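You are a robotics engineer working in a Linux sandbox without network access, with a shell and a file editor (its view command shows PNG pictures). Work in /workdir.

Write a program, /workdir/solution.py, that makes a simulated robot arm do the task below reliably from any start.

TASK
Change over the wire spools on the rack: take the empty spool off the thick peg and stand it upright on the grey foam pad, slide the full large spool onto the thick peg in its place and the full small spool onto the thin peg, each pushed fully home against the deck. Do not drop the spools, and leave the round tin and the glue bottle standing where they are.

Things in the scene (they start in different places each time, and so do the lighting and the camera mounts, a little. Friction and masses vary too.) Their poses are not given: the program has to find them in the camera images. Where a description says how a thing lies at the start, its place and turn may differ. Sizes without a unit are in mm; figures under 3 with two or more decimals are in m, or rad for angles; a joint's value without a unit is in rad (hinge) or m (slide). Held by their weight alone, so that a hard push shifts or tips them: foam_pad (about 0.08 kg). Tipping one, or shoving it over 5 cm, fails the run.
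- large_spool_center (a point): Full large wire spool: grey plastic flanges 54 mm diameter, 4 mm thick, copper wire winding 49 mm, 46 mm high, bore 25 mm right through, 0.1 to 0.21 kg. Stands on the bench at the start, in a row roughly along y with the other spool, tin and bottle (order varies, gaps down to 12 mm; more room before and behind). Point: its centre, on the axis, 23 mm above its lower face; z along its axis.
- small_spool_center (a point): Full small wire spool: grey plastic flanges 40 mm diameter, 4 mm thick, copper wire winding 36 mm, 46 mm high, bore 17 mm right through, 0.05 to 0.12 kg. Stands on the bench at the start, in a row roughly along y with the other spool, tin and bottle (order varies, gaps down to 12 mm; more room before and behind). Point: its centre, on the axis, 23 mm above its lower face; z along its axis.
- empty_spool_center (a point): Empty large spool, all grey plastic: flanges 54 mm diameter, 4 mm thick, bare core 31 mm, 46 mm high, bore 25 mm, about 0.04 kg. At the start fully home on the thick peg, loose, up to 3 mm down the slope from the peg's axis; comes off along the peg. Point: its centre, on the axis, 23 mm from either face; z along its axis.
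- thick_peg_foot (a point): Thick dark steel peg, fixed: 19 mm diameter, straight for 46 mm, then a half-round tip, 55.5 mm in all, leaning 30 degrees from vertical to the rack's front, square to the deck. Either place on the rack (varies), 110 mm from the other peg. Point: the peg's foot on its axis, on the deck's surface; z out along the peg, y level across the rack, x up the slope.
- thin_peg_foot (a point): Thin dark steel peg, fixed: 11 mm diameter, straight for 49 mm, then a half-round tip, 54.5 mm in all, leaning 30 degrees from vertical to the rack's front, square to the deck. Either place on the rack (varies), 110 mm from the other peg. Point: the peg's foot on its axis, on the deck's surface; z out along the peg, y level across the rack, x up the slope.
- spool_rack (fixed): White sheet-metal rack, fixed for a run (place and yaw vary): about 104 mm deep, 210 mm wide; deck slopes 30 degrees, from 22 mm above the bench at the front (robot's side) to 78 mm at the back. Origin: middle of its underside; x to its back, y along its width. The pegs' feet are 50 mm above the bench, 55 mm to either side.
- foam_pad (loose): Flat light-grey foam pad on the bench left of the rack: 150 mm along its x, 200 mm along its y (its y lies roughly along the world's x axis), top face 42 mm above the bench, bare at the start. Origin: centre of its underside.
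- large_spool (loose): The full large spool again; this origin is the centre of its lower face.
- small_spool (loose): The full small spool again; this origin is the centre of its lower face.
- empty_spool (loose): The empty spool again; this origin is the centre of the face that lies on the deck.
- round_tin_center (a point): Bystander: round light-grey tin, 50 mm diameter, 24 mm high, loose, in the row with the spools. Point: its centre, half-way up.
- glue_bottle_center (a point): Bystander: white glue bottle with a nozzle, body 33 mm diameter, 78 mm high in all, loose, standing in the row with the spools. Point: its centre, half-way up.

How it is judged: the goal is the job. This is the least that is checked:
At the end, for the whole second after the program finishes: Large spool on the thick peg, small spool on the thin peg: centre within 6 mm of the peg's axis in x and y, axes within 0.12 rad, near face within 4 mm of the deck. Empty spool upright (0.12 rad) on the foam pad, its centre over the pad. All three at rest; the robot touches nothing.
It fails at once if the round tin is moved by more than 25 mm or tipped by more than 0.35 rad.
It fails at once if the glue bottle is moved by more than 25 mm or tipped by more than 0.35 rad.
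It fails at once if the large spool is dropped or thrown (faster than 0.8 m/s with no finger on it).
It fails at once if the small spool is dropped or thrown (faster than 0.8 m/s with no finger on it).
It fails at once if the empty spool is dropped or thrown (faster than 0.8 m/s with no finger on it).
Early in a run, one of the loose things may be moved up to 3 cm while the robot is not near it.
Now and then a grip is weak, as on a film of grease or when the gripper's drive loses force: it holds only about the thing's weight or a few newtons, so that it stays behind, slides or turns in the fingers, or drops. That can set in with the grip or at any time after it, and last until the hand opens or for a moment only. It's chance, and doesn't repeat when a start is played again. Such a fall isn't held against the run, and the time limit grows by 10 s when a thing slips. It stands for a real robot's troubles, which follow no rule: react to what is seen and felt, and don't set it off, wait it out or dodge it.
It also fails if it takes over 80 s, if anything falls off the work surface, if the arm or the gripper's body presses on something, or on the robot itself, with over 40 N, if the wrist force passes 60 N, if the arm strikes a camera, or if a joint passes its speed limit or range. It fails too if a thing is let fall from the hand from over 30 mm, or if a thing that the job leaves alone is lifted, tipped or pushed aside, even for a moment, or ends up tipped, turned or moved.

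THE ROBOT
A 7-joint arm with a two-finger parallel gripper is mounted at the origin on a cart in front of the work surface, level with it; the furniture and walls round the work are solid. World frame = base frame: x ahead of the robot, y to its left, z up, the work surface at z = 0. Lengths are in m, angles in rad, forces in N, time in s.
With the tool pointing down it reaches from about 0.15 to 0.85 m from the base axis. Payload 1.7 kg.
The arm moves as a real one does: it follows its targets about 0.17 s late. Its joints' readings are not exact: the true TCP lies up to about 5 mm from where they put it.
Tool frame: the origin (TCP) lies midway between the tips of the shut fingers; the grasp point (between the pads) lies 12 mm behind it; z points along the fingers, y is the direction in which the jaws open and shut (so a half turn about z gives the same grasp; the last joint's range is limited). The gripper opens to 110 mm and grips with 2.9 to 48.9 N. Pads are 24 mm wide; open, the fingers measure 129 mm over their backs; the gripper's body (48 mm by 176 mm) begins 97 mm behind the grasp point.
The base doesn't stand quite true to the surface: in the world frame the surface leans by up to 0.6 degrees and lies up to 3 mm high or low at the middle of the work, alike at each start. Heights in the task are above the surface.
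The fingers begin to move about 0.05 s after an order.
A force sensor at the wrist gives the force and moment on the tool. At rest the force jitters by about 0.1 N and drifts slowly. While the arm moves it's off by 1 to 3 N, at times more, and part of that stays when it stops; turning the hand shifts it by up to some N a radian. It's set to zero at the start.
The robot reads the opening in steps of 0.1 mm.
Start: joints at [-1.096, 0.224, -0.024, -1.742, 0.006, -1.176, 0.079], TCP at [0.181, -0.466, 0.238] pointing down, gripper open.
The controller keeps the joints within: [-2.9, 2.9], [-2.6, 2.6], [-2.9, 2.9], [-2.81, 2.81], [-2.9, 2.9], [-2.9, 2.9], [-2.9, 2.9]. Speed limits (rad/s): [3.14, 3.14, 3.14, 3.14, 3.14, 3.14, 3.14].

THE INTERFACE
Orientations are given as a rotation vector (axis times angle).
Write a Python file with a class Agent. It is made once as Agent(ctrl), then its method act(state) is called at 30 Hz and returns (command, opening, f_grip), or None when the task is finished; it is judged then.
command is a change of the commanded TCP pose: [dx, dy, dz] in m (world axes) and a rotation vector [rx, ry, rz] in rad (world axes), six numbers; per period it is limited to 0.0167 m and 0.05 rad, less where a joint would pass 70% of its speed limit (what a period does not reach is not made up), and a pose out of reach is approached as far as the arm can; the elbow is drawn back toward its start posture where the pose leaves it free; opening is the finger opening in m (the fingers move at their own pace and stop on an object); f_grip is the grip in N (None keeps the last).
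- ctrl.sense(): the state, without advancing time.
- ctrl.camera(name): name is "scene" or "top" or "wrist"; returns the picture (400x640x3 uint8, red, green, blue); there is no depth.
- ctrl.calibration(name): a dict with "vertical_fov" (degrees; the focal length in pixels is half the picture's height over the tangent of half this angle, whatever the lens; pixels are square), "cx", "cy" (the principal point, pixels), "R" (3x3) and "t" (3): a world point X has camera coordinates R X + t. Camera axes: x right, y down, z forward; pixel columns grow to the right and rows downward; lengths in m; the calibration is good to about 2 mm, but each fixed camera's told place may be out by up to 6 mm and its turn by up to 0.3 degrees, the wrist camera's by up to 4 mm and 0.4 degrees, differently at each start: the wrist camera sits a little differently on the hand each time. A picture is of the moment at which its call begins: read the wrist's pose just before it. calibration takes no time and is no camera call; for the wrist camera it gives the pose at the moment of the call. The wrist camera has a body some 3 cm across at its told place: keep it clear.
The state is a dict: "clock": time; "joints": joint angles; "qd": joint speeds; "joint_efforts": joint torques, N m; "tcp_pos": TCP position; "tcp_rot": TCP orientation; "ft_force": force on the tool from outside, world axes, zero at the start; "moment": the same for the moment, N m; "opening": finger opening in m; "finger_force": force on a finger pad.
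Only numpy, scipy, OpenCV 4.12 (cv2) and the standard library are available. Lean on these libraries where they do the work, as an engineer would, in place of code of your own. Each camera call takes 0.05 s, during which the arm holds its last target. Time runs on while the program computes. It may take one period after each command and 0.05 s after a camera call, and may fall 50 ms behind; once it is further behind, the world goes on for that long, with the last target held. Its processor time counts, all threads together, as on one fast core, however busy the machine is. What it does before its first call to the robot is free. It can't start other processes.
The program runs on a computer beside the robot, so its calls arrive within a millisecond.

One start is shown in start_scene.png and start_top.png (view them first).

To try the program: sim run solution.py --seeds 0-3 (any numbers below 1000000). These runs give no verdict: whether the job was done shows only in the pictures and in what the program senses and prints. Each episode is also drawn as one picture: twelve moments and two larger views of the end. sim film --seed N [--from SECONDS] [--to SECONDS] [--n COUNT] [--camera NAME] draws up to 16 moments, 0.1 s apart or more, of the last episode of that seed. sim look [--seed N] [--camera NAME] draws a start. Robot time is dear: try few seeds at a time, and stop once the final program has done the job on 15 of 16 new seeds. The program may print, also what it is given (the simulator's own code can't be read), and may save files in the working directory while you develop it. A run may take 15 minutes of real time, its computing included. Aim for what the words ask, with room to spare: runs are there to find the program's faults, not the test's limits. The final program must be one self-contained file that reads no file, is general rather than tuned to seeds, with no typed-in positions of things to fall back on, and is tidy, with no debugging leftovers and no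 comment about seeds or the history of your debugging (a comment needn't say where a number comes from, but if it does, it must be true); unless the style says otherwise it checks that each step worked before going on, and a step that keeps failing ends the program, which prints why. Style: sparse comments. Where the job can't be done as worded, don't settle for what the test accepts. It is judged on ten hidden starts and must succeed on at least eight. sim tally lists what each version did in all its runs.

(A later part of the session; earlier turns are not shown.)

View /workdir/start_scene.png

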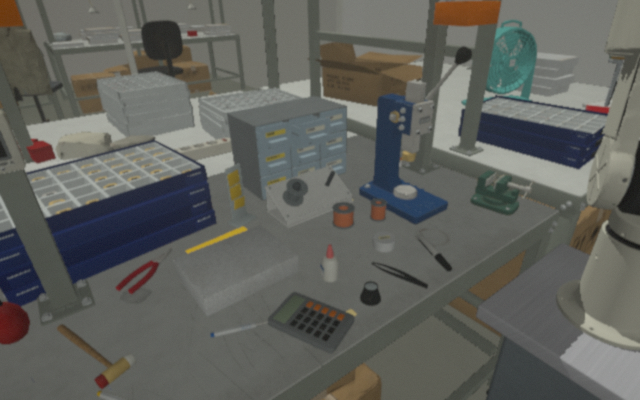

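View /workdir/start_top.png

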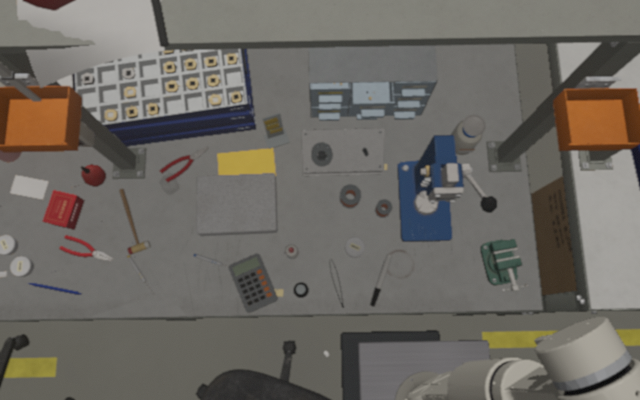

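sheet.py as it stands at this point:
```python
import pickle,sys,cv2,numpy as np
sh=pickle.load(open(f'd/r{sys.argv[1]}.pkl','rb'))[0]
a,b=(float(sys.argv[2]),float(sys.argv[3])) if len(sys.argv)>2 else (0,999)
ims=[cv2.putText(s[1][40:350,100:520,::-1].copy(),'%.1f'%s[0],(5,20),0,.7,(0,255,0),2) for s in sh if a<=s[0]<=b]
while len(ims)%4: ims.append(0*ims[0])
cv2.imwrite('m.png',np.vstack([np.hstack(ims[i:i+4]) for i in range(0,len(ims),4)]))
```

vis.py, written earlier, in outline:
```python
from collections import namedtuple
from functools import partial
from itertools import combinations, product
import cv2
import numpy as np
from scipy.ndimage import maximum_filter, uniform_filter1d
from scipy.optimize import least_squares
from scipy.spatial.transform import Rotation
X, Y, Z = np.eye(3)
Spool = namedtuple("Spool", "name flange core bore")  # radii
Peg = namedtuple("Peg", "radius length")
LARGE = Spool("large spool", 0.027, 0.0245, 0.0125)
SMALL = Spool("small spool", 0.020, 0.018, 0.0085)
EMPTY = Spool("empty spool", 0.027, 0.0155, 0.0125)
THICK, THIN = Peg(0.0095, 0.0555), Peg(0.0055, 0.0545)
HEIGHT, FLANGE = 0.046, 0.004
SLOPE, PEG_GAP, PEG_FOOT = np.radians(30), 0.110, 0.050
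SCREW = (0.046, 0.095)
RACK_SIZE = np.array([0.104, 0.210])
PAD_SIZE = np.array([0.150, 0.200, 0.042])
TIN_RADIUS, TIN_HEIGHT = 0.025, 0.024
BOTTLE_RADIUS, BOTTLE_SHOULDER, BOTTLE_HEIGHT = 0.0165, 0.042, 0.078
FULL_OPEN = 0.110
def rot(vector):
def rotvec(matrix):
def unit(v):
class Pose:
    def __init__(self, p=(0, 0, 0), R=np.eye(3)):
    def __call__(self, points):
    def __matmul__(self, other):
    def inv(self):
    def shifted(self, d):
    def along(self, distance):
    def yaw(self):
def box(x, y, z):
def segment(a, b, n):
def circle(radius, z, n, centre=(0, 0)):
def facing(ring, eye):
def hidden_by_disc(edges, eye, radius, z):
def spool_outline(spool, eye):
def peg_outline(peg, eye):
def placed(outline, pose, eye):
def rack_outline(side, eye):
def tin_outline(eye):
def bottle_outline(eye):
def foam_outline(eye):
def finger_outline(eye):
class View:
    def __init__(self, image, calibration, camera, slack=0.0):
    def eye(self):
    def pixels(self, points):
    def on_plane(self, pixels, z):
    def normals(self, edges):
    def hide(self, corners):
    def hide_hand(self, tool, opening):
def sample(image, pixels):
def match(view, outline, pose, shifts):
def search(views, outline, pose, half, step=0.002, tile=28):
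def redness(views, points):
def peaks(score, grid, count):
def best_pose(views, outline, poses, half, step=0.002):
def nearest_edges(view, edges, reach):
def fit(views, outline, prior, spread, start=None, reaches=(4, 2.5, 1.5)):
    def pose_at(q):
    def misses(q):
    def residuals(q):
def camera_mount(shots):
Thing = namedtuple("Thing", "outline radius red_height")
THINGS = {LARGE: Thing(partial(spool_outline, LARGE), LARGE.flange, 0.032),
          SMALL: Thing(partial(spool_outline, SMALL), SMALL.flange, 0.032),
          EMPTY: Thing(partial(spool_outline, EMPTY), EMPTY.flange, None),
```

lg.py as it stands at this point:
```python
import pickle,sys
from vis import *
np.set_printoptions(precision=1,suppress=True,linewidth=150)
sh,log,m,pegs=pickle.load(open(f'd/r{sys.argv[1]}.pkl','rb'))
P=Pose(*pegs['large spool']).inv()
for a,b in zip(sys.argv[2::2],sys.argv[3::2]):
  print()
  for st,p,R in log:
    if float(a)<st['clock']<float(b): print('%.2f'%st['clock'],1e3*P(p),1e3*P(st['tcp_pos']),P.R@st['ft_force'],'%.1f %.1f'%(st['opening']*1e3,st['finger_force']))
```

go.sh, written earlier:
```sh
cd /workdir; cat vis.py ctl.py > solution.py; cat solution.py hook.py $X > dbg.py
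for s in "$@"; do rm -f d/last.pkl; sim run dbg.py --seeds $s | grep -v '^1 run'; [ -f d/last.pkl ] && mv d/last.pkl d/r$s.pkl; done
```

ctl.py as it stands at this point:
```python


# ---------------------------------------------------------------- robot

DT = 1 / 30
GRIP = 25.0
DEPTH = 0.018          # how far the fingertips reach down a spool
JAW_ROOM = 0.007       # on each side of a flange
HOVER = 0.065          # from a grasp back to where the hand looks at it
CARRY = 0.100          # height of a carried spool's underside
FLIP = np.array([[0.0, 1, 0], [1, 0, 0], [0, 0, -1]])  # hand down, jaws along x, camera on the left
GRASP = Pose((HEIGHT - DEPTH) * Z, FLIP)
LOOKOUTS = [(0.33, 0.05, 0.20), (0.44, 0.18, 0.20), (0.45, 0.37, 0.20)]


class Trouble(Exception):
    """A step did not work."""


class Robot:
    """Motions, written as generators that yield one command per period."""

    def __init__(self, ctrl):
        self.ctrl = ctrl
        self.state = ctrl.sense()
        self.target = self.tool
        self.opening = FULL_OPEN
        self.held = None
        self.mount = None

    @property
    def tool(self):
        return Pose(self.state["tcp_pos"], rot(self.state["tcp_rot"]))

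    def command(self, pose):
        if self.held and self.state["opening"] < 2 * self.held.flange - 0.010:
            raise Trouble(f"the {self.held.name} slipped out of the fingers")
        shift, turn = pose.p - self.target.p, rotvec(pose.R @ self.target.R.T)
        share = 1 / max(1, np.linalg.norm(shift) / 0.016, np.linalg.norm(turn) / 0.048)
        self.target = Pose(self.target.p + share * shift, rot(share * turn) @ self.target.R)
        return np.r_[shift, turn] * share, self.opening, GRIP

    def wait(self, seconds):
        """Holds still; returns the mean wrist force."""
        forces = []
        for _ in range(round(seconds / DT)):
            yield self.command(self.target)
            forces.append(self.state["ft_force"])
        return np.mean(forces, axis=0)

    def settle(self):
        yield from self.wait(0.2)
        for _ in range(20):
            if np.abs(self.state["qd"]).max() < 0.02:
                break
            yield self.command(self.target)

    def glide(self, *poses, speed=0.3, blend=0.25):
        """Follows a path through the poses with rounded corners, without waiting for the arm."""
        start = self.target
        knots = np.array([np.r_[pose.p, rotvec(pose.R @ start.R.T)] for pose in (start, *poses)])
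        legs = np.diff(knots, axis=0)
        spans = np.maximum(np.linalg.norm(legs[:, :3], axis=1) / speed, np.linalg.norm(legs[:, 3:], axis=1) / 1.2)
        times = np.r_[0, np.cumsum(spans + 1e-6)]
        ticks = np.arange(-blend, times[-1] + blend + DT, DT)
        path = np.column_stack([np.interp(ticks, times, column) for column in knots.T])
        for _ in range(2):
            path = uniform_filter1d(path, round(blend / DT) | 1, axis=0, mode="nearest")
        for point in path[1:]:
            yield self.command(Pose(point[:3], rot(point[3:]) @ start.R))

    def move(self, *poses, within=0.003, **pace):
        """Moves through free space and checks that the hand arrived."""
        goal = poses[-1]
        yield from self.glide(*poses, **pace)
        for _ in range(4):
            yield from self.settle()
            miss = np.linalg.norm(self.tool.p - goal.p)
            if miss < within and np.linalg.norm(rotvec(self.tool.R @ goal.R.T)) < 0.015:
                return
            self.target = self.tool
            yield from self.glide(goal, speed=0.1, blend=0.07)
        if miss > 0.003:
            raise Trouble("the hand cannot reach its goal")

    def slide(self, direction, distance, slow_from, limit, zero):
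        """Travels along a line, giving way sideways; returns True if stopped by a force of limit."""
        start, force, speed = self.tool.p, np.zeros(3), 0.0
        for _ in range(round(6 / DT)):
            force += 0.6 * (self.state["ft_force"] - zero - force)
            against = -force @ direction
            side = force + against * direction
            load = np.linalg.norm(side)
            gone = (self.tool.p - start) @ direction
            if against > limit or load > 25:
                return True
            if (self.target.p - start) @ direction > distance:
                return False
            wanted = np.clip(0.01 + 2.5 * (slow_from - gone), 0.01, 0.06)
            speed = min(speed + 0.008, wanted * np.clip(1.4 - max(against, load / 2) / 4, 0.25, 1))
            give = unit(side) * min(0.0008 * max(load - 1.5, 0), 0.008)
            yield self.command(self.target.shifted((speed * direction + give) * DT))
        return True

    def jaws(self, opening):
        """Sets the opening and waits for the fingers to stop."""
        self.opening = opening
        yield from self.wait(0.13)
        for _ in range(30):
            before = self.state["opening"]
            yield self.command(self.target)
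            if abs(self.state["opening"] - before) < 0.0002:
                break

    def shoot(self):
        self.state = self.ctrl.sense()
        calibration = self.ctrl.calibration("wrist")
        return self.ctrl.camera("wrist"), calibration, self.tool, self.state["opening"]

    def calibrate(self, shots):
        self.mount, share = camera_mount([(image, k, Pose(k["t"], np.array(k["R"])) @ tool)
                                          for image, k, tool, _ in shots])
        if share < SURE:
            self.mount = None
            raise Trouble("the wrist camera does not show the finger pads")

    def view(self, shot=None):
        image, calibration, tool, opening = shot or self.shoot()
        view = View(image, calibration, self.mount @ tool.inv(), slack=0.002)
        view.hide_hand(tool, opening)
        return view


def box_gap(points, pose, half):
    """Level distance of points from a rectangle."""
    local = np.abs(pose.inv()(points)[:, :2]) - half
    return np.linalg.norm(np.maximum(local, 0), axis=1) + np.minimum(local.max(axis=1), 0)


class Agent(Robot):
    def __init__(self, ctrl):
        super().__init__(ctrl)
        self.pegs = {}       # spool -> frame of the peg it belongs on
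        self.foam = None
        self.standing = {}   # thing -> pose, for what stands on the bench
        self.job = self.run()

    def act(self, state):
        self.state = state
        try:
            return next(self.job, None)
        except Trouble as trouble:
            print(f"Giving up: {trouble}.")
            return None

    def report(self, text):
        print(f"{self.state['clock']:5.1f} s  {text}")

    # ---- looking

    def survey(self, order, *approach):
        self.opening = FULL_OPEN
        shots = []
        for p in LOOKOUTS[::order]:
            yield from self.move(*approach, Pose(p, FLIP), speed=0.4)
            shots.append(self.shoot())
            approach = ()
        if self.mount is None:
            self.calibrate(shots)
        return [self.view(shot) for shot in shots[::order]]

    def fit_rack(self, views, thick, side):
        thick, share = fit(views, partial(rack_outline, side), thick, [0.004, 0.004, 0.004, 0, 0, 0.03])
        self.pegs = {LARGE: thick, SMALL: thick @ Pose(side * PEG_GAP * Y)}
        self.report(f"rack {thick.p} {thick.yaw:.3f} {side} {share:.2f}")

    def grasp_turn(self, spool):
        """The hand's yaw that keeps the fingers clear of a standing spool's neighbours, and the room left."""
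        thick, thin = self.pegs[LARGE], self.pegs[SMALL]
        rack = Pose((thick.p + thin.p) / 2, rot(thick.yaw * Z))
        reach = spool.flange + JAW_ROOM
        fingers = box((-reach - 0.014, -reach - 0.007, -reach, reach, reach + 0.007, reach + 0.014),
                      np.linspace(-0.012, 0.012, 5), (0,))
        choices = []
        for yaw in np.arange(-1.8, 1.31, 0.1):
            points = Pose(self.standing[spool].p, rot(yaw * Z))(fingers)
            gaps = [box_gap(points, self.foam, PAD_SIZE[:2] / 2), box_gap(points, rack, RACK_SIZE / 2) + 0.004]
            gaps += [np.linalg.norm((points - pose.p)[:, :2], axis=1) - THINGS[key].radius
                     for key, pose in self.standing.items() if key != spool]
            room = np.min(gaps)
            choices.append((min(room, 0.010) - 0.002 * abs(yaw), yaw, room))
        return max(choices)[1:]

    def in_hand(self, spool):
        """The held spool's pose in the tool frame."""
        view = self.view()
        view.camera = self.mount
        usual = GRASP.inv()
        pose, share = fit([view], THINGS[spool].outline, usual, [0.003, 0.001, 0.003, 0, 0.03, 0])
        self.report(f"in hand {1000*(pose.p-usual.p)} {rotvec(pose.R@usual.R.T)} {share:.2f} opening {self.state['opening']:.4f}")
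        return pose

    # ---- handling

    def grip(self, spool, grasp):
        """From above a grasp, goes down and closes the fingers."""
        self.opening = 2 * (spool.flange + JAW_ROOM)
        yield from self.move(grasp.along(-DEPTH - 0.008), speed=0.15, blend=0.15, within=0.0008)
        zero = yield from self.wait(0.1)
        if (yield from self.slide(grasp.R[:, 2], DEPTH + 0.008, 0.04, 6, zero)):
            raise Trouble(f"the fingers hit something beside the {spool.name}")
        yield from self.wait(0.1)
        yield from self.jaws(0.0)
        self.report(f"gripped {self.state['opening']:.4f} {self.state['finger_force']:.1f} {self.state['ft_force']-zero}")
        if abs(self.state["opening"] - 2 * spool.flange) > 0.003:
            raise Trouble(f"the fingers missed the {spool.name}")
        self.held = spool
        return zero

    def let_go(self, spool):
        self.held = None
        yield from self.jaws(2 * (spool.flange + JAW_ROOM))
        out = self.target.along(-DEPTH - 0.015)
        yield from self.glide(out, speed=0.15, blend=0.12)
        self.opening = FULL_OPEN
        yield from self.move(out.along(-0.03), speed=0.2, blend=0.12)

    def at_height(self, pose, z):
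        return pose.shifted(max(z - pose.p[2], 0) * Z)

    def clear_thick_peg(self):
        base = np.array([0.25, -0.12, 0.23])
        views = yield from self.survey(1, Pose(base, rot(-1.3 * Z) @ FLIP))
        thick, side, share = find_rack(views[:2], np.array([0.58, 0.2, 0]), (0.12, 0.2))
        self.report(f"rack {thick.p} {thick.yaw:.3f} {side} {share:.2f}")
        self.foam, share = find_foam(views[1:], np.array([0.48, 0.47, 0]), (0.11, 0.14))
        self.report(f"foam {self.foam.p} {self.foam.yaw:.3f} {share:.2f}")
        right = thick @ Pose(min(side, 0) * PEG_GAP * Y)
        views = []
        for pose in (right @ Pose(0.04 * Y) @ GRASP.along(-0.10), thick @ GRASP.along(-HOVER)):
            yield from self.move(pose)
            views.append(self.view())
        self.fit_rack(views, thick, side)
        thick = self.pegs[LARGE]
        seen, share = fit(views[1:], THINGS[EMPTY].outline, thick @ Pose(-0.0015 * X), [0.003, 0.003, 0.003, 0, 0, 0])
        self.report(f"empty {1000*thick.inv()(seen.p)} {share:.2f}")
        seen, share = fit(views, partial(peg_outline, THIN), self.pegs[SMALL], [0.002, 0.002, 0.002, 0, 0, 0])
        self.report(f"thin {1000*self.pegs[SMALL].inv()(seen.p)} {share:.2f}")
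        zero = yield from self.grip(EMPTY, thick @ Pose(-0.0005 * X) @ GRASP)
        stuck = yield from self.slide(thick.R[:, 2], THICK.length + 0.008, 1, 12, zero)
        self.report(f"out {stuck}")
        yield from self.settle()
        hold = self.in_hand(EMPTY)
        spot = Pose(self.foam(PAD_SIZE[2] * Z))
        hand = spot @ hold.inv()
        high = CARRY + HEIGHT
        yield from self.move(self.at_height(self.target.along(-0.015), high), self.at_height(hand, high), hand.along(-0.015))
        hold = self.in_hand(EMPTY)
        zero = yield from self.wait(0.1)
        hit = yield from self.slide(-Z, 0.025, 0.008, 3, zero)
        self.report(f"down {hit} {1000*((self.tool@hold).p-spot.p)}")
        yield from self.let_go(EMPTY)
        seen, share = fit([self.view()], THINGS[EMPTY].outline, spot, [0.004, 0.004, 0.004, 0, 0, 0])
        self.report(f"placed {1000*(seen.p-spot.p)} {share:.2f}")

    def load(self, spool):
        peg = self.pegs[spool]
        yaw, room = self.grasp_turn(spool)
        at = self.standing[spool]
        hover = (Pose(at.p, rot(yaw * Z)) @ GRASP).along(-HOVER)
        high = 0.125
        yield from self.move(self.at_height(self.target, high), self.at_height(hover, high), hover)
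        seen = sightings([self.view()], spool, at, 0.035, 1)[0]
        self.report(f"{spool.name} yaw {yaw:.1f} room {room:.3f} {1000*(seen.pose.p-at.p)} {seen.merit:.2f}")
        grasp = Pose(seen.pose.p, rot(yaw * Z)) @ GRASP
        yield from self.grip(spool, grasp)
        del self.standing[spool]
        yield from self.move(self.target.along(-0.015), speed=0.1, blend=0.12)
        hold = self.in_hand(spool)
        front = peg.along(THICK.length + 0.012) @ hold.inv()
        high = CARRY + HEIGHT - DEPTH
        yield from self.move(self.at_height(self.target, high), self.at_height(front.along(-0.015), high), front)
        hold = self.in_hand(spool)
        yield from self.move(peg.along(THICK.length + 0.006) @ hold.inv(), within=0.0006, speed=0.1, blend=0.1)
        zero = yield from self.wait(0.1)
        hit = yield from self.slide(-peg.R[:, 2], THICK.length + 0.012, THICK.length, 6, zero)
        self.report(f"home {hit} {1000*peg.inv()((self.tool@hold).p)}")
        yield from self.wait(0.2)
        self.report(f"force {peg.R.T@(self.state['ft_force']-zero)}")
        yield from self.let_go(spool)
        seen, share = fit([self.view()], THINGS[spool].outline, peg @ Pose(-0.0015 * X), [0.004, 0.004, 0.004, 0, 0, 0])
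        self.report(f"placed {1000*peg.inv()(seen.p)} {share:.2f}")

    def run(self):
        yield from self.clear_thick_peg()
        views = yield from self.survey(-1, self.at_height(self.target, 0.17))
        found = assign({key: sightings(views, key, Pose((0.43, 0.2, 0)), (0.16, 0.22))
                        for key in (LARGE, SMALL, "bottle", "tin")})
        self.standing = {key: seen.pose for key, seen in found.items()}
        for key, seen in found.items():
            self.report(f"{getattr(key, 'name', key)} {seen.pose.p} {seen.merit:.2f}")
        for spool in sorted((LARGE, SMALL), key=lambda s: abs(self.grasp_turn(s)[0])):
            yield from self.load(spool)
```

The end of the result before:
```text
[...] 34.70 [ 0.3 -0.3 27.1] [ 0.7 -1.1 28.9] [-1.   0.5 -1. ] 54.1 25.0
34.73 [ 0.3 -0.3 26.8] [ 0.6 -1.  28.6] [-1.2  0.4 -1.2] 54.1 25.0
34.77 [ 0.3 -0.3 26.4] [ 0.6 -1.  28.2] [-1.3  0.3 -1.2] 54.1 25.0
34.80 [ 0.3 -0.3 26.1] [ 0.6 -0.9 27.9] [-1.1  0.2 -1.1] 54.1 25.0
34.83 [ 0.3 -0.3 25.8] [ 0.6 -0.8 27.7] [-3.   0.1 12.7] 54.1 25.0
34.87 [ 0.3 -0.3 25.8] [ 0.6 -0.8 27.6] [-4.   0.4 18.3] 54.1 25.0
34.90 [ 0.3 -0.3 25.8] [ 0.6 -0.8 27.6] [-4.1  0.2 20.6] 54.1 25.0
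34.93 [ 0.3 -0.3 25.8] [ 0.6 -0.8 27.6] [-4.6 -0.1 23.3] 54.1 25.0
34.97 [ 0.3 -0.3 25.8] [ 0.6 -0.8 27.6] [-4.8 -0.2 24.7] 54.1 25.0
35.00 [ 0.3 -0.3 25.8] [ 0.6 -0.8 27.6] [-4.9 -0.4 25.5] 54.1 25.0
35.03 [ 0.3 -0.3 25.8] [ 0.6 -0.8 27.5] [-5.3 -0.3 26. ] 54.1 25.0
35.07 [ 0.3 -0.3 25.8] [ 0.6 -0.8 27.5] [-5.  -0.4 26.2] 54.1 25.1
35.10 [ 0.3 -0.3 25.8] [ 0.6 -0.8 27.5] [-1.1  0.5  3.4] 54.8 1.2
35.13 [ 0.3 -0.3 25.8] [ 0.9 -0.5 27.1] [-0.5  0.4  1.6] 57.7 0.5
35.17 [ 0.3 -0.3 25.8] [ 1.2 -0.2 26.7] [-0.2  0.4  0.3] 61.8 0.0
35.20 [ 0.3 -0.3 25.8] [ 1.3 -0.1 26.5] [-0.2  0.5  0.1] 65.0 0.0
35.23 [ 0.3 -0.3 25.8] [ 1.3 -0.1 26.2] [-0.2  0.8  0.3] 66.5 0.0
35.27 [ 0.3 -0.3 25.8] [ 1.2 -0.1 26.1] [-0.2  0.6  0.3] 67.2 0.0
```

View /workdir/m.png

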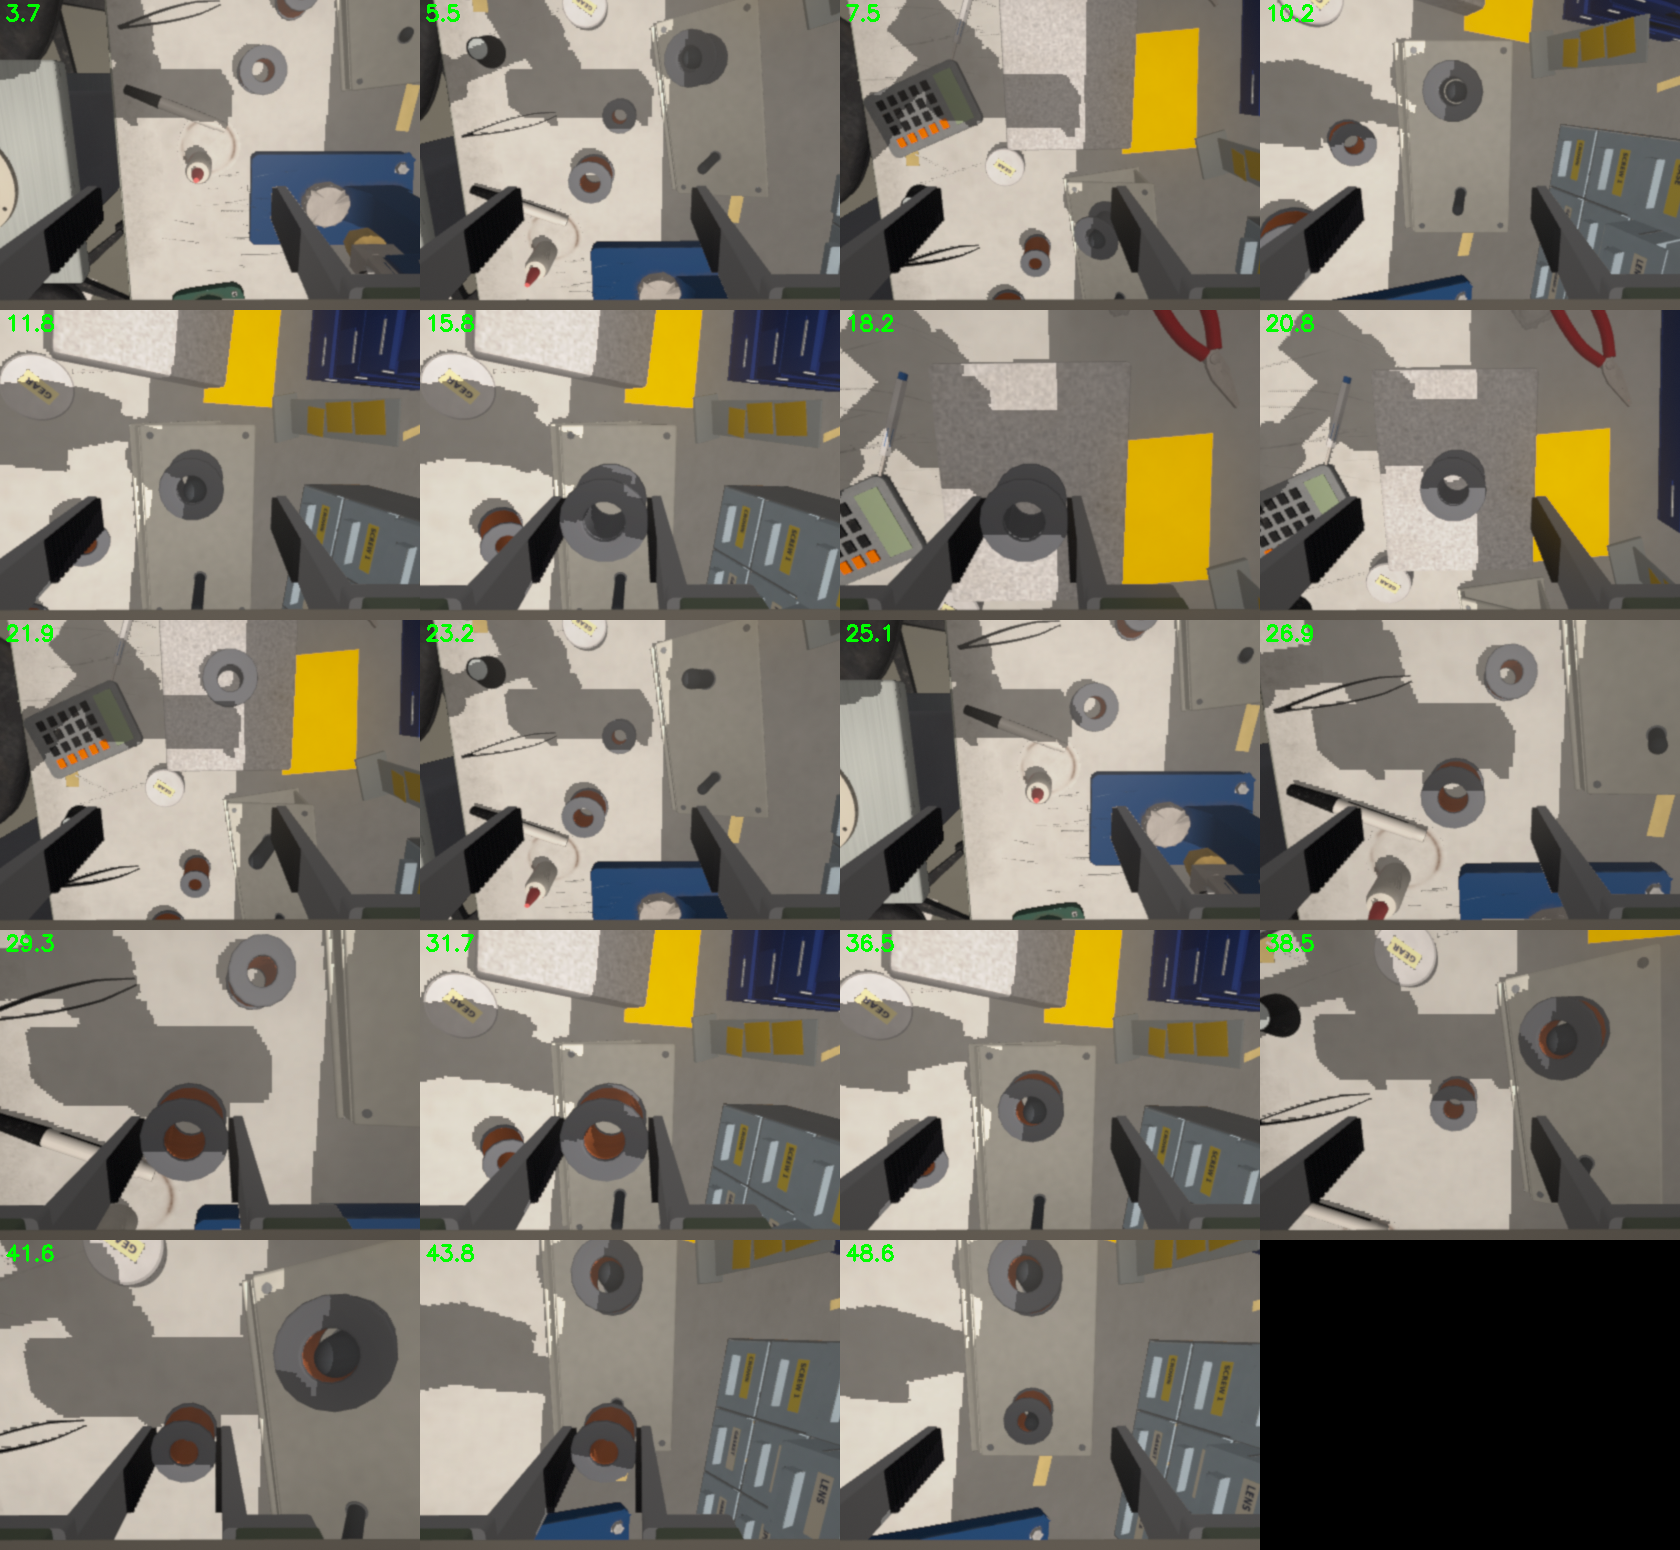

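```bash
cd /workdir; python3 - <<'E'
s=open('ctl.py').read()
a=s.index("    def slide(");b=s.index("    def jaws(")
s=s[:a]+'''    def slide(self, direction, distance, limit, zero, top=0.06, slow_from=np.inf):
        """Travels along a line, giving way sideways; returns True if a force of limit stopped it."""
        start, speed, load = self.target.p, 0.0, 0.0
        for _ in range(round(6 / DT)):
            force = self.state["ft_force"] - zero
            against = -force @ direction
            side = force + against * direction
            load += 0.6 * (np.linalg.norm(side) - load)
            if against > limit or load > 20:
                # The arm trails its target, so the target must come back or the force would keep rising.
                lead = (self.target.p - self.tool.p) @ direction
                yield self.command(self.target.shifted(-(lead - 0.0003) * direction))
                return True
            left = distance - (self.target.p - start) @ direction
            if left < 1e-5 and (self.target.p - self.tool.p) @ direction < 0.0015:
                return False
            wanted = np.clip(CREEP + 2.5 * (slow_from - (self.tool.p - start) @ direction), CREEP, top)
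            speed = min(speed + 0.008, max(left, 0) / DT, wanted * np.clip(1.6 - max(against, load / 2) / 4, 0.25, 1))
            give = unit(side) * min(0.0005 * max(load - 2, 0), 0.006)
            yield self.command(self.target.shifted((speed * direction + give) * DT))
        return True

'''+s[b:]
s=s.replace("GRIP = 25.0","GRIP = 20.0\nCREEP = 0.008          # speed at which things are touched")
s=s.replace("CARRY = 0.100          # height of a carried spool's underside","CARRY = 0.100          # height of a carried spool's underside\nTRAVEL = 0.125         # height of the empty hand's fingertips\nTRIES = 4")
s=s.replace('''        self.target = self.tool
            yield from self.glide(goal''','''        self.target = self.tool
            yield from self.glide(goal''')
s=s.replace("qd\"]).max() < 0.02","qd\"]).max() < 0.03")
s=s.replace("\n\nclass Trouble","ROW_AREA = np.array([0.43, 0.20, 0.0]), (0.16, 0.22)   # centres and half sizes of the areas searched\nRACK_AREA = np.array([0.58, 0.20, 0.0]), (0.12, 0.20)\nFOAM_AREA = np.array([0.48, 0.47, 0.0]), (0.11, 0.14)\n\n\nclass Trouble",1)
s=s[:s.index("class Agent")]
s+='''def raised(pose, z):
    return pose.shifted(max(z - pose.p[2], 0) * Z)


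def lean(pose, axis=Z):
    return np.arccos(np.clip(pose.R[:, 2] @ axis, -1, 1))


class Agent(Robot):
    def __init__(self, ctrl):
        super().__init__(ctrl)
        self.pegs = {}       # full spool -> frame of the peg it belongs on
        self.foam = None
        self.standing = {}   # thing -> pose, for whatever stands on the bench or the pad
        self.on_peg = {EMPTY}
        self.job = self.run()

    def act(self, state):
        self.state = state
        try:
            return next(self.job, None)
        except Trouble as trouble:
            self.report(f"Giving up: {trouble}.")
            return None

    def report(self, text):
        print(f"{self.state['clock']:5.1f} s  {text}")

    def peg(self, spool):
        return self.pegs[SMALL if spool is SMALL else LARGE]

    # ---- looking

    def survey(self, *approach):
        """Pictures of the work area from the lookouts, right to left."""
        self.opening = FULL_OPEN
        approach = approach or [raised(self.target, 0.17)]
        order = 1 if approach[-1].p[1] < LOOKOUTS[1][1] else -1
        shots = []
        for p in LOOKOUTS[::order]:
            yield from self.move(*approach, Pose(p, FLIP), speed=0.4, blend=0.18)
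            shots.append(self.shoot())
            approach = ()
        if self.mount is None:
            self.calibrate(shots)
        return [self.view(shot) for shot in shots[::order]]

    def find_fixtures(self):
        views = yield from self.survey(Pose((0.25, -0.12, 0.23), rot(-1.3 * Z) @ FLIP))
        self.foam, share = find_foam(views[1:], *FOAM_AREA)
        thick, side, share = find_rack(views[:2], *RACK_AREA)
        if share < SURE:
            raise Trouble("the rack with the empty spool was not found")
        # Measured with the hand tilted as for loading, the arm's own errors cancel.
        views = []
        for pose in (thick @ Pose((min(side, 0) * PEG_GAP + 0.04) * Y) @ GRASP.along(-0.10),
                     thick @ GRASP.along(-HOVER)):
            yield from self.move(pose)
            views.append(self.view())
        thick, share = fit(views, partial(rack_outline, side), thick, [0.004, 0.004, 0.004, 0, 0, 0.03])
        if share < SURE:
            raise Trouble("the rack does not look right from close by")
        self.pegs = {LARGE: thick, SMALL: thick @ Pose(side * PEG_GAP * Y)}
        self.report(f"DBG rack {thick.p} {thick.yaw:.3f} {side} {share:.2f} foam {self.foam.p}")

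    def find_row(self):
        views = yield from self.survey()
        keys = [key for key in (LARGE, SMALL, "bottle", "tin") if key not in self.on_peg]
        found = assign({key: sightings(views, key, Pose(ROW_AREA[0]), ROW_AREA[1]) for key in keys})
        for key, seen in found.items():
            self.report(f"DBG {getattr(key, 'name', key)} {seen.pose.p} {seen.merit:.2f}")
            self.standing[key] = seen.pose

    def seen_on_peg(self, view, spool):
        """Whether the spool sits on its peg against the deck."""
        peg = self.peg(spool)
        pose, share = fit([view], THINGS[spool].outline, peg @ Pose(-0.0015 * X), [0.003, 0.003, 0.004, 0, 0, 0])
        x, y, z = peg.inv()(pose.p)
        self.report(f"DBG on peg {1000*np.array([x,y,z])} {share:.2f}")
        return share > 0.5 and np.hypot(x, y) < 0.0055 and -0.006 < z < 0.003

    def in_hand(self, spool):
        """The held spool's pose in the tool frame; it may have slid or swung between the pads."""
        view = self.view()
        view.camera = self.mount
        outline, usual = THINGS[spool].outline, GRASP.inv()
        pose, share = fit([view], outline, usual, [0.003, 0.001, 0.003, 0, 0.03, 0])
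        if share < 0.65:
            top = Pose((HEIGHT - FLANGE / 2) * Z)
            shifts = box(np.arange(-0.014, 0.0141, 0.001), (0,), np.arange(-0.012, DEPTH + 0.001, 0.002))
            guesses = []
            for swing, roll in product(np.arange(-0.9, 0.91, 0.1), (-0.15, 0, 0.15)):
                guess = usual @ top @ Pose(R=rot(swing * X + roll * Y)) @ top.inv()
                score = match(view, outline, guess, shifts)[:, 0]
                guesses.append((score.max(), guess.shifted(shifts[score.argmax()])))
            guesses.sort(key=lambda g: -g[0])
            fits = [fit([view], outline, guess, [0.003, 0.002, 0.003, 0.05, 0.05, 0]) for _, guess in guesses[:3]]
            pose, share = max([(pose, share + 0.05)] + fits, key=lambda f: f[1])
        self.report(f"DBG in hand {1000*(pose.p-usual.p)} {rotvec(pose.R@usual.R.T)} {share:.2f} opening {self.state['opening']:.4f}")
        if share < SURE:
            raise Trouble(f"the {spool.name} does not sit properly in the fingers")
        return pose

    def grasp_turn(self, spool, at):
        """The hand's yaw that best keeps the fingers clear of a standing spool's neighbours, and the room left."""
        thick, thin = self.pegs[LARGE], self.pegs[SMALL]
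        rack = Pose((thick.p + thin.p) / 2, rot(thick.yaw * Z))
        reach = spool.flange + JAW_ROOM + np.array([0, 0.007, 0.014])
        fingers = box(np.r_[-reach, reach], np.linspace(-0.012, 0.012, 5), (0,))
        choices = []
        for yaw in np.arange(-1.8, 1.31, 0.1):
            points = Pose(at.p, rot(yaw * Z))(fingers)
            gaps = [box_gap(points, rack, RACK_SIZE / 2) + 0.004]
            if at.p[2] < PAD_SIZE[2] / 2:
                gaps.append(box_gap(points, self.foam, PAD_SIZE[:2] / 2))
            gaps += [np.linalg.norm((points - pose.p)[:, :2], axis=1) - THINGS[key].radius
                     for key, pose in self.standing.items() if key != spool]
            room = np.min(gaps)
            choices.append((min(room, 0.008) - 0.002 * abs(yaw), yaw, room))
        return max(choices)[1:]

    # ---- handling

    def travel(self, goal, height=TRAVEL, **options):
        yield from self.move(raised(self.target, height), raised(goal, height), goal, **options)

    def carry(self, spool_pose, hold):
        """Takes the held spool over everything to a pose."""
        goal = spool_pose @ hold.inv()
        height = CARRY + hold.p[2]
        yield from self.move(raised(self.target, height), raised(goal.along(-0.012), height), goal)

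    def grip(self, spool, grasp):
        self.opening = 2 * (spool.flange + JAW_ROOM)
        yield from self.move(grasp.along(-DEPTH - 0.008), speed=0.15, blend=0.12, within=0.001)
        zero = yield from self.wait(0.1)
        if (yield from self.slide(grasp.R[:, 2], DEPTH + 0.008, 5, zero, top=0.05)):
            raise Trouble(f"the fingers hit something beside the {spool.name}")
        yield from self.wait(0.1)
        yield from self.jaws(0.0)
        if abs(self.state["opening"] - 2 * spool.flange) > 0.0035:
            raise Trouble(f"the fingers missed the {spool.name}")
        self.held = spool
        return zero

    def let_go(self, spool):
        self.held = None
        yield from self.jaws(2 * (spool.flange + JAW_ROOM))
        out = self.target.along(-DEPTH - 0.022)
        yield from self.glide(out, speed=0.15, blend=0.12)
        self.opening = FULL_OPEN
        yield from self.move(out.along(DEPTH + 0.022 - HOVER), speed=0.2, blend=0.1)

    def draw_off(self, spool):
        """Takes a spool off its peg."""
        peg = self.peg(spool)
        hover = peg @ GRASP.along(-HOVER)
        if np.linalg.norm(hover.p - self.target.p) > 0.02:
            yield from self.travel(hover, TRAVEL + 0.01)
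        zero = yield from self.grip(spool, peg @ Pose(-0.0005 * X) @ GRASP)
        self.on_peg.discard(spool)
        if (yield from self.slide(peg.R[:, 2], THICK.length + 0.008, 12, zero)):
            raise Trouble(f"the {spool.name} sticks on its peg")

    def pick_up(self, spool):
        """Lifts a standing spool a little."""
        at = self.standing[spool]
        yaw, _ = self.grasp_turn(spool, at)
        yield from self.travel(Pose(at.p, rot(yaw * Z)) @ GRASP.along(-HOVER))
        view = self.view()
        seen = sightings([view], spool, at, 0.035, 2)[0]
        if seen.merit < SURE:
            raise Trouble(f"the {spool.name} is not where it was")
        self.standing[spool] = seen.pose
        yaw, room = self.grasp_turn(spool, seen.pose)
        self.report(f"DBG {spool.name} yaw {yaw:.1f} room {room:.3f} {1000*(seen.pose.p-at.p)} {seen.merit:.2f}")
        grasp = Pose(seen.pose.p, rot(yaw * Z)) @ GRASP
        if np.linalg.norm(rotvec(grasp.R @ self.target.R.T)) > 0.05 or np.linalg.norm(seen.pose.p - at.p) > 0.006:
            yield from self.glide(grasp.along(-HOVER), blend=0.12)
        yield from self.grip(spool, grasp)
        yield from self.move(self.target.along(-0.012), speed=0.1, blend=0.1)

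    def set_down(self, spool, spot):
        """Stands the held spool on a spot."""
        yield from self.carry(spot.along(0.014), self.in_hand(spool))
        hold = self.in_hand(spool)
        if np.linalg.norm((self.tool @ hold).p - spot.along(0.014).p) > 0.004 or lean(self.tool @ hold) > 0.06:
            yield from self.move(spot.along(0.014) @ hold.inv(), speed=0.1, blend=0.12)
        zero = yield from self.wait(0.1)
        height = (self.tool @ hold).p[2] - spot.p[2]
        yield from self.slide(-Z, height + 0.006, 2.5, zero, slow_from=height - 0.005)
        yield from self.let_go(spool)
        self.standing[spool] = spot
        seen = sightings([self.view()], spool, spot, 0.012, 1)[0]
        self.report(f"DBG placed {1000*(seen.pose.p-spot.p)} {seen.merit:.2f}")
        if seen.merit < SURE:
            raise Trouble(f"the {spool.name} is not standing where it was put")
        self.standing[spool] = seen.pose

    def push_on(self, spool):
        """Slides the held spool down its peg until it presses on the deck."""
        peg, mouth = self.peg(spool), THICK.length + 0.005
        yield from self.carry(peg.along(mouth + 0.007), self.in_hand(spool))
        self.standing.pop(spool, None)
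        hold = self.in_hand(spool)
        yield from self.move(peg.along(mouth) @ hold.inv(), within=0.0008, speed=0.1, blend=0.1)
        zero = yield from self.wait(0.1)
        down = -peg.R[:, 2]
        if not (yield from self.slide(down, 0.016, 8, zero, top=0.035)):
            yield from self.slide(down, mouth - 0.016 + 0.006, 6, zero, slow_from=mouth - 0.016 - 0.004)
        gap = peg.inv()((self.tool @ hold).p)[2]
        self.report(f"DBG home {1000*peg.inv()((self.tool@hold).p)}")
        if gap > 0.02:
            raise Trouble(f"the {spool.name} jams on its peg")
        yield from self.let_go(spool)
        if not self.seen_on_peg(self.view(), spool):
            raise Trouble(f"the {spool.name} is not home on its peg")
        self.on_peg.add(spool)

    # ---- the job

    def done(self, spool):
        if spool is not EMPTY:
            return spool in self.on_peg
        return spool in self.standing and box_gap([self.standing[spool].p], self.foam, PAD_SIZE[:2] / 2)[0] < -0.03

    def recover(self, spool):
        self.held = None
        yield from self.let_go(spool)
        view = self.view()
        yield from self.survey()
        raise Trouble("no recovery")

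    def transfer(self, spool):
        for _ in range(TRIES):
            try:
                yield from self.draw_off(spool) if spool in self.on_peg else self.pick_up(spool)
                if spool is EMPTY:
                    yield from self.set_down(spool, Pose(self.foam(PAD_SIZE[2] * Z)))
                else:
                    yield from self.push_on(spool)
            except Trouble as trouble:
                self.report(f"Recovering: {trouble}.")
                yield from self.recover(spool)
            if self.done(spool):
                self.report(f"The {spool.name} is in place.")
                return
        raise Trouble(f"the {spool.name} could not be moved in {TRIES} tries")

    def run(self):
        yield from self.find_fixtures()
        yield from self.transfer(EMPTY)
        yield from self.find_row()
        for spool in sorted((LARGE, SMALL), key=lambda s: abs(self.grasp_turn(s, self.standing[s])[0])):
            yield from self.transfer(spool)
'''
open('ctl.py','w').write(s)
E
bash go.sh 5 9 7 20
```

```text
seed 5: stopped at 39.34 s: the arm or the gripper's body pressed on something with over 40 N (gripper body/arm wrist3 on the_hand_press_c3) (39.34 s, 1.14 s of it while the program computed)
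  peaks (forces smoothed over 0.04 s; joint_speed as a share of its limit): {'wrist_N': 41.7, 'joint_speed': 0.33}
  printed:
     11.7 s  DBG rack [0.632 0.2   0.046] 0.088 -1 0.77 foam [ 0.488  0.396 -0.003]
     15.7 s  DBG in hand [-0.812 -0.306  1.229] [ 0.    -0.002  0.   ] 0.83 opening 0.0525
     18.1 s  DBG in hand [-0.138 -0.032 -0.498] [ 0.    -0.008  0.   ] 0.83 opening 0.0525
     20.6 s  DBG placed [0.53  0.642 0.716] 0.71
     20.6 s  The empty spool is in place.
     23.9 s  DBG large spool [0.396 0.131 0.001] 0.65
     23.9 s  DBG small spool [0.56 0.04 0.  ] 0.53
     23.9 s  DBG bottle [0.418 0.053 0.001] 0.56
     23.9 s  DBG tin [ 0.37   0.302 -0.002] 0.62
     25.8 s  DBG large spool yaw 0.0 room 0.050 [ 0.078 -0.253 -2.406] 0.62
     28.3 s  DBG in hand [ 0.496 -0.252  1.037] [0.    0.011 0.   ] 0.83 opening 0.0529
     30.7 s  DBG in hand [-0.026 -0.297  3.752] [0.    0.001 0.   ] 0.89 opening 0.0524
     34.2 s  DBG home [ 0.135  0.238 -1.161]
     35.6 s  DBG on peg [-1.987  0.033 -1.167] 0.74
     35.6 s  The large spool is in place.
seed 5 drawn, picture: /workdir/pics/film_16_5.png
seed 9: ran (49.51 s, 1.36 s of it while the program computed)
  peaks (forces smoothed over 0.04 s; joint_speed as a share of its limit): {'wrist_N': 15.61, 'joint_speed': 0.46}
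  printed:
     11.8 s  DBG rack [0.556 0.202 0.048] 0.242 -1 0.75 foam [ 0.535  0.409 -0.002]
     15.8 s  DBG in hand [-0.68   0.036  1.637] [ 0.    -0.006  0.   ] 0.95 opening 0.0524
     18.1 s  DBG in hand [-0.736 -0.01   1.655] [ 0.    -0.008  0.   ] 0.96 opening 0.0524
     20.7 s  DBG placed [ 0.38   0.426 -0.07 ] 0.74
     20.7 s  The empty spool is in place.
     24.2 s  DBG large spool [0.444 0.129 0.   ] 0.64
     24.2 s  DBG small spool [0.391 0.146 0.002] 0.55
     24.2 s  DBG bottle [0.403 0.35  0.003] 0.63
     24.2 s  DBG tin [ 0.396  0.263 -0.   ] 0.61
     26.1 s  DBG large spool yaw 0.5 room 0.009 [ 0.165 -0.291 -1.535] 0.62
     28.7 s  DBG in hand [ 0.095 -0.278  1.868] [0.    0.019 0.   ] 0.79 opening 0.0543
     30.9 s  DBG in hand [ 0.276 -0.237  1.487] [0.    0.019 0.   ] 0.82 opening 0.0543
     34.6 s  DBG home [ 0.125 -0.368 -2.666]
     36.0 s  DBG on peg [-1.165 -0.157 -2.281] 0.91
     36.0 s  The large spool is in place.
     38.0 s  DBG small spool yaw 0.0 room 0.083 [ 0.077 -0.918 -2.842] 0.59
     41.3 s  DBG in hand [-0.199 -0.368  2.518] [0.    0.025 0.   ] 0.67 opening 0.0398
     43.0 s  DBG in hand [-0.171 -0.384  2.003] [0.    0.021 0.   ] 0.85 opening 0.0398
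     46.8 s  DBG home [ 0.224 -0.394 -3.097]
     48.2 s  DBG on peg [-3.155  0.143 -2.491] 0.92
     48.2 s  The small spool is in place.
seed 9 drawn, picture: /workdir/pics/film_17_9.png
seed 7: ran (48.98 s, 1.27 s of it while the program computed)
  peaks (forces smoothed over 0.04 s; joint_speed as a share of its limit): {'wrist_N': 12.94, 'joint_speed': 0.41}
  printed:
     11.8 s  DBG rack [0.636 0.106 0.047] 0.053 1 0.67 foam [ 0.516  0.398 -0.001]
     15.7 s  DBG in hand [-0.394 -0.062  1.013] [ 0.    -0.002  0.   ] 0.84 opening 0.0525
     18.4 s  DBG in hand [-0.017 -0.233  1.499] [0.    0.017 0.   ] 0.84 opening 0.0525
     21.2 s  DBG placed [ 0.115 -0.614 -3.369] 0.68
     21.2 s  The empty spool is in place.
     24.5 s  DBG large spool [0.502 0.05  0.001] 0.64
     24.5 s  DBG small spool [ 0.436  0.084 -0.   ] 0.66
     24.5 s  DBG bottle [ 0.521  0.19  -0.   ] 0.66
     24.5 s  DBG tin [ 0.418  0.219 -0.002] 0.61
     26.8 s  DBG large spool yaw 0.0 room 0.009 [-0.032  0.444 -2.649] 0.60
     29.3 s  DBG in hand [ 0.661 -0.157 -0.496] [0.    0.003 0.   ] 0.80 opening 0.0541
     31.5 s  DBG in hand [ 0.558 -0.15   0.234] [0.    0.003 0.   ] 0.86 opening 0.0541
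     34.4 s  DBG home [ 0.231  0.27  -0.897]
     35.8 s  DBG on peg [-1.828  0.012 -0.916] 0.87
     35.8 s  The large spool is in place.
     37.9 s  DBG small spool yaw 0.0 room 0.087 [-0.412 -0.368 -2.916] 0.70
     40.4 s  DBG in hand [ 0.71  -0.092 -2.27 ] [0.    0.003 0.   ] 0.88 opening 0.0396
     42.9 s  DBG in hand [-0.005 -0.404  0.306] [0.    0.005 0.   ] 0.83 opening 0.0396
     46.3 s  DBG home [ 0.172 -0.456 -2.051]
     47.6 s  DBG on peg [-2.314 -0.703 -1.208] 0.83
     47.6 s  The small spool is in place.
seed 7 drawn, picture: /workdir/pics/film_18_7.png
seed 20: ran (49.19 s, 1.38 s of it while the program computed)
  peaks (forces smoothed over 0.04 s; joint_speed as a share of its limit): {'wrist_N': 13.65, 'joint_speed': 0.42}
  printed:
     11.9 s  DBG rack [0.612 0.194 0.047] 0.168 -1 0.73 foam [ 0.489  0.466 -0.002]
     15.8 s  DBG in hand [-0.58  -0.43   1.911] [0.   0.01 0.  ] 0.85 opening 0.0525
     18.4 s  DBG in hand [-0.434 -0.502  1.842] [0.    0.012 0.   ] 0.84 opening 0.0525
     21.2 s  DBG placed [ 0.301 -0.237 -2.644] 0.68
     21.2 s  The empty spool is in place.
     24.8 s  DBG large spool [ 0.413  0.164 -0.001] 0.55
     24.8 s  DBG small spool [0.462 0.254 0.001] 0.53
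     24.8 s  DBG bottle [0.447 0.339 0.003] 0.48
     24.8 s  DBG tin [0.384 0.289 0.   ] 0.58
     26.9 s  DBG large spool yaw 0.0 room 0.058 [ 0.404 -0.104 -1.544] 0.60
     29.4 s  DBG in hand [ 0.673 -0.444  0.259] [0.    0.016 0.   ] 0.75 opening 0.0543
     31.7 s  DBG in hand [ 0.651 -0.413  0.395] [0.    0.017 0.   ] 0.72 opening 0.0543
     35.3 s  DBG home [ 0.093  0.673 -1.694]
     36.7 s  DBG on peg [-0.972  0.67  -0.946] 0.81
     36.7 s  The large spool is in place.
     38.7 s  DBG small spool yaw 0.0 room 0.019 [ 0.39  -0.374 -4.48 ] 0.64
     41.3 s  DBG in hand [ 0.16  -0.602  1.004] [0.    0.015 0.   ] 0.74 opening 0.0389
     43.2 s  DBG in hand [-0.098 -0.697  1.617] [0.    0.017 0.   ] 0.72 opening 0.0389
     46.4 s  DBG home [ 0.252  0.409 -4.759]
     47.8 s  DBG on peg [-3.255  0.436 -1.379] 0.86
     47.8 s  The small spool is in place.
seed 20 drawn, picture: /workdir/pics/film_19_20.png
```

```bash
cd /workdir; sim film --seed 5 --from 36 --to 39.4 --n 8; python3 sheet.py 5 21 40; python3 -c "
import pickle,numpy as np
np.set_printoptions(precision=4,suppress=True)
from vis import *
sh,log,m,p=pickle.load(open('d/r20.pkl','rb'))
"; python3 lg.py 20 45.7 46.6; ls d
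```

View /workdir/pics/film_16_5.png

```text
picture: /workdir/pics/part_0_5.png

45.71 [   0.7 -109.4   29.3] [   0.9 -109.7   31.1] [-0.8 -0.5 -0.7] 38.9 11.6
45.74 [   0.7 -109.4   29. ] [   0.9 -109.7   30.7] [-0.3 -0.6 -0.9] 38.9 11.6
45.77 [   0.7 -109.4   28.7] [   0.9 -109.6   30.4] [-0.1 -0.5 -0.6] 38.9 11.6
45.81 [   0.7 -109.4   28.5] [   1.  -109.6   30.1] [-0.2 -0.3 -0.8] 38.9 11.6
45.84 [   0.7 -109.4   28.2] [   1.  -109.6   29.9] [-0.2 -0.6 -0.8] 38.9 11.6
45.88 [   0.7 -109.4   27.9] [   1.  -109.5   29.6] [-0.3 -0.7 -0.9] 38.9 11.6
45.91 [   0.7 -109.4   27.7] [   1.  -109.5   29.3] [-0.4 -0.8 -1. ] 38.9 11.6
45.94 [   0.7 -109.4   27.4] [   1.  -109.5   29. ] [-0.4 -1.2 -1.3] 38.9 11.6
45.98 [   0.7 -109.4   27.1] [   1.  -109.4   28.7] [-0.5 -0.8 -1. ] 38.9 11.6
46.01 [   0.7 -109.4   26.9] [   1.  -109.4   28.4] [-0.1 -0.6 -0.8] 38.9 11.6
46.04 [   0.7 -109.4   26.6] [   0.9 -109.4   28.1] [-0.3 -0.7 -0.8] 38.9 11.6
46.08 [   0.7 -109.4   26.3] [   0.9 -109.3   27.8] [-0.2 -0.6 -0.6] 38.9 11.6
46.11 [   0.7 -109.4   26.1] [   0.9 -109.3   27.6] [-0.4 -0.7 -0.2] 38.9 11.6
46.14 [   0.7 -109.4   25.8] [   0.9 -109.3   27.3] [-0.4 -1.   0.8] 38.9 11.6
46.17 [   0.7 -109.4   25.5] [   1.  -109.3   27.1] [-0.5 -0.9  0.8] 38.9 11.6
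46.21 [   0.7 -109.4   25.3] [   1.  -109.2   26.8] [-0.8 -0.5  0.9] 38.9 11.6
46.24 [   0.7 -109.4   25. ] [   1.  -109.2   26.5] [-0.8 -0.4  1.2] 38.9 11.6
46.27 [   0.7 -109.4   24.7] [   1.  -109.2   26.3] [-0.6 -0.3  0.9] 38.9 11.6
46.31 [   0.7 -109.4   24.5] [   1.  -109.1   26. ] [-0.6 -0.5  1. ] 38.9 11.6
46.34 [   0.7 -109.4   24.2] [   1.  -109.1   25.7] [-0.8 -0.8  1. ] 38.9 11.6
46.38 [   0.7 -109.4   23.9] [   0.9 -109.1   25.4] [-1.  -0.5  1.2] 39.0 11.6
46.41 [   0.7 -109.4   23.7] [   1.  -109.1   25.1] [-0.6 -0.3  1. ] 39.0 11.6
46.44 [   0.7 -109.4   23.6] [   0.9 -109.    24.9] [-0.5 -0.3  0.9] 39.0 11.6
46.48 [   0.7 -109.4   23.6] [   1.  -109.    24.6] [-0.2 -0.3  7.2] 38.9 20.0
46.51 [   0.7 -109.4   23.6] [   1.1 -109.1   24.5] [-0.  -0.3  0. ] 39.4 0.0
46.54 [   0.7 -109.4   23.6] [   1.2 -109.2   24.3] [ 0.7 -0.6  0.4] 42.3 0.1
46.58 [   0.7 -109.4   23.6] [   1.1 -109.3   24.1] [ 0.4 -1.1  0.1] 46.5 0.0
p0_1799216447254.pkl
p0_1799216447450.pkl
p1_1799216546478.pkl
p1_1799216546679.pkl
r1.pkl
r20.pkl
r7.pkl
r9.pkl
s13.pkl
s17.pkl
s20.pkl
s21.pkl
s23.pkl
s25.pkl
s5.pkl
s7.pkl
s8.pkl
s9.pkl
Traceback (most recent call last):
  File "/workdir/sheet.py", line 2, in <module>
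    sh=pickle.load(open(f'd/r{sys.argv[1]}.pkl','rb'))[0]
                   ~~~~^^^^^^^^^^^^^^^^^^^^^^^^^^^^^^
FileNotFoundError: [Errno 2] No such file or directory: 'd/r5.pkl'
```

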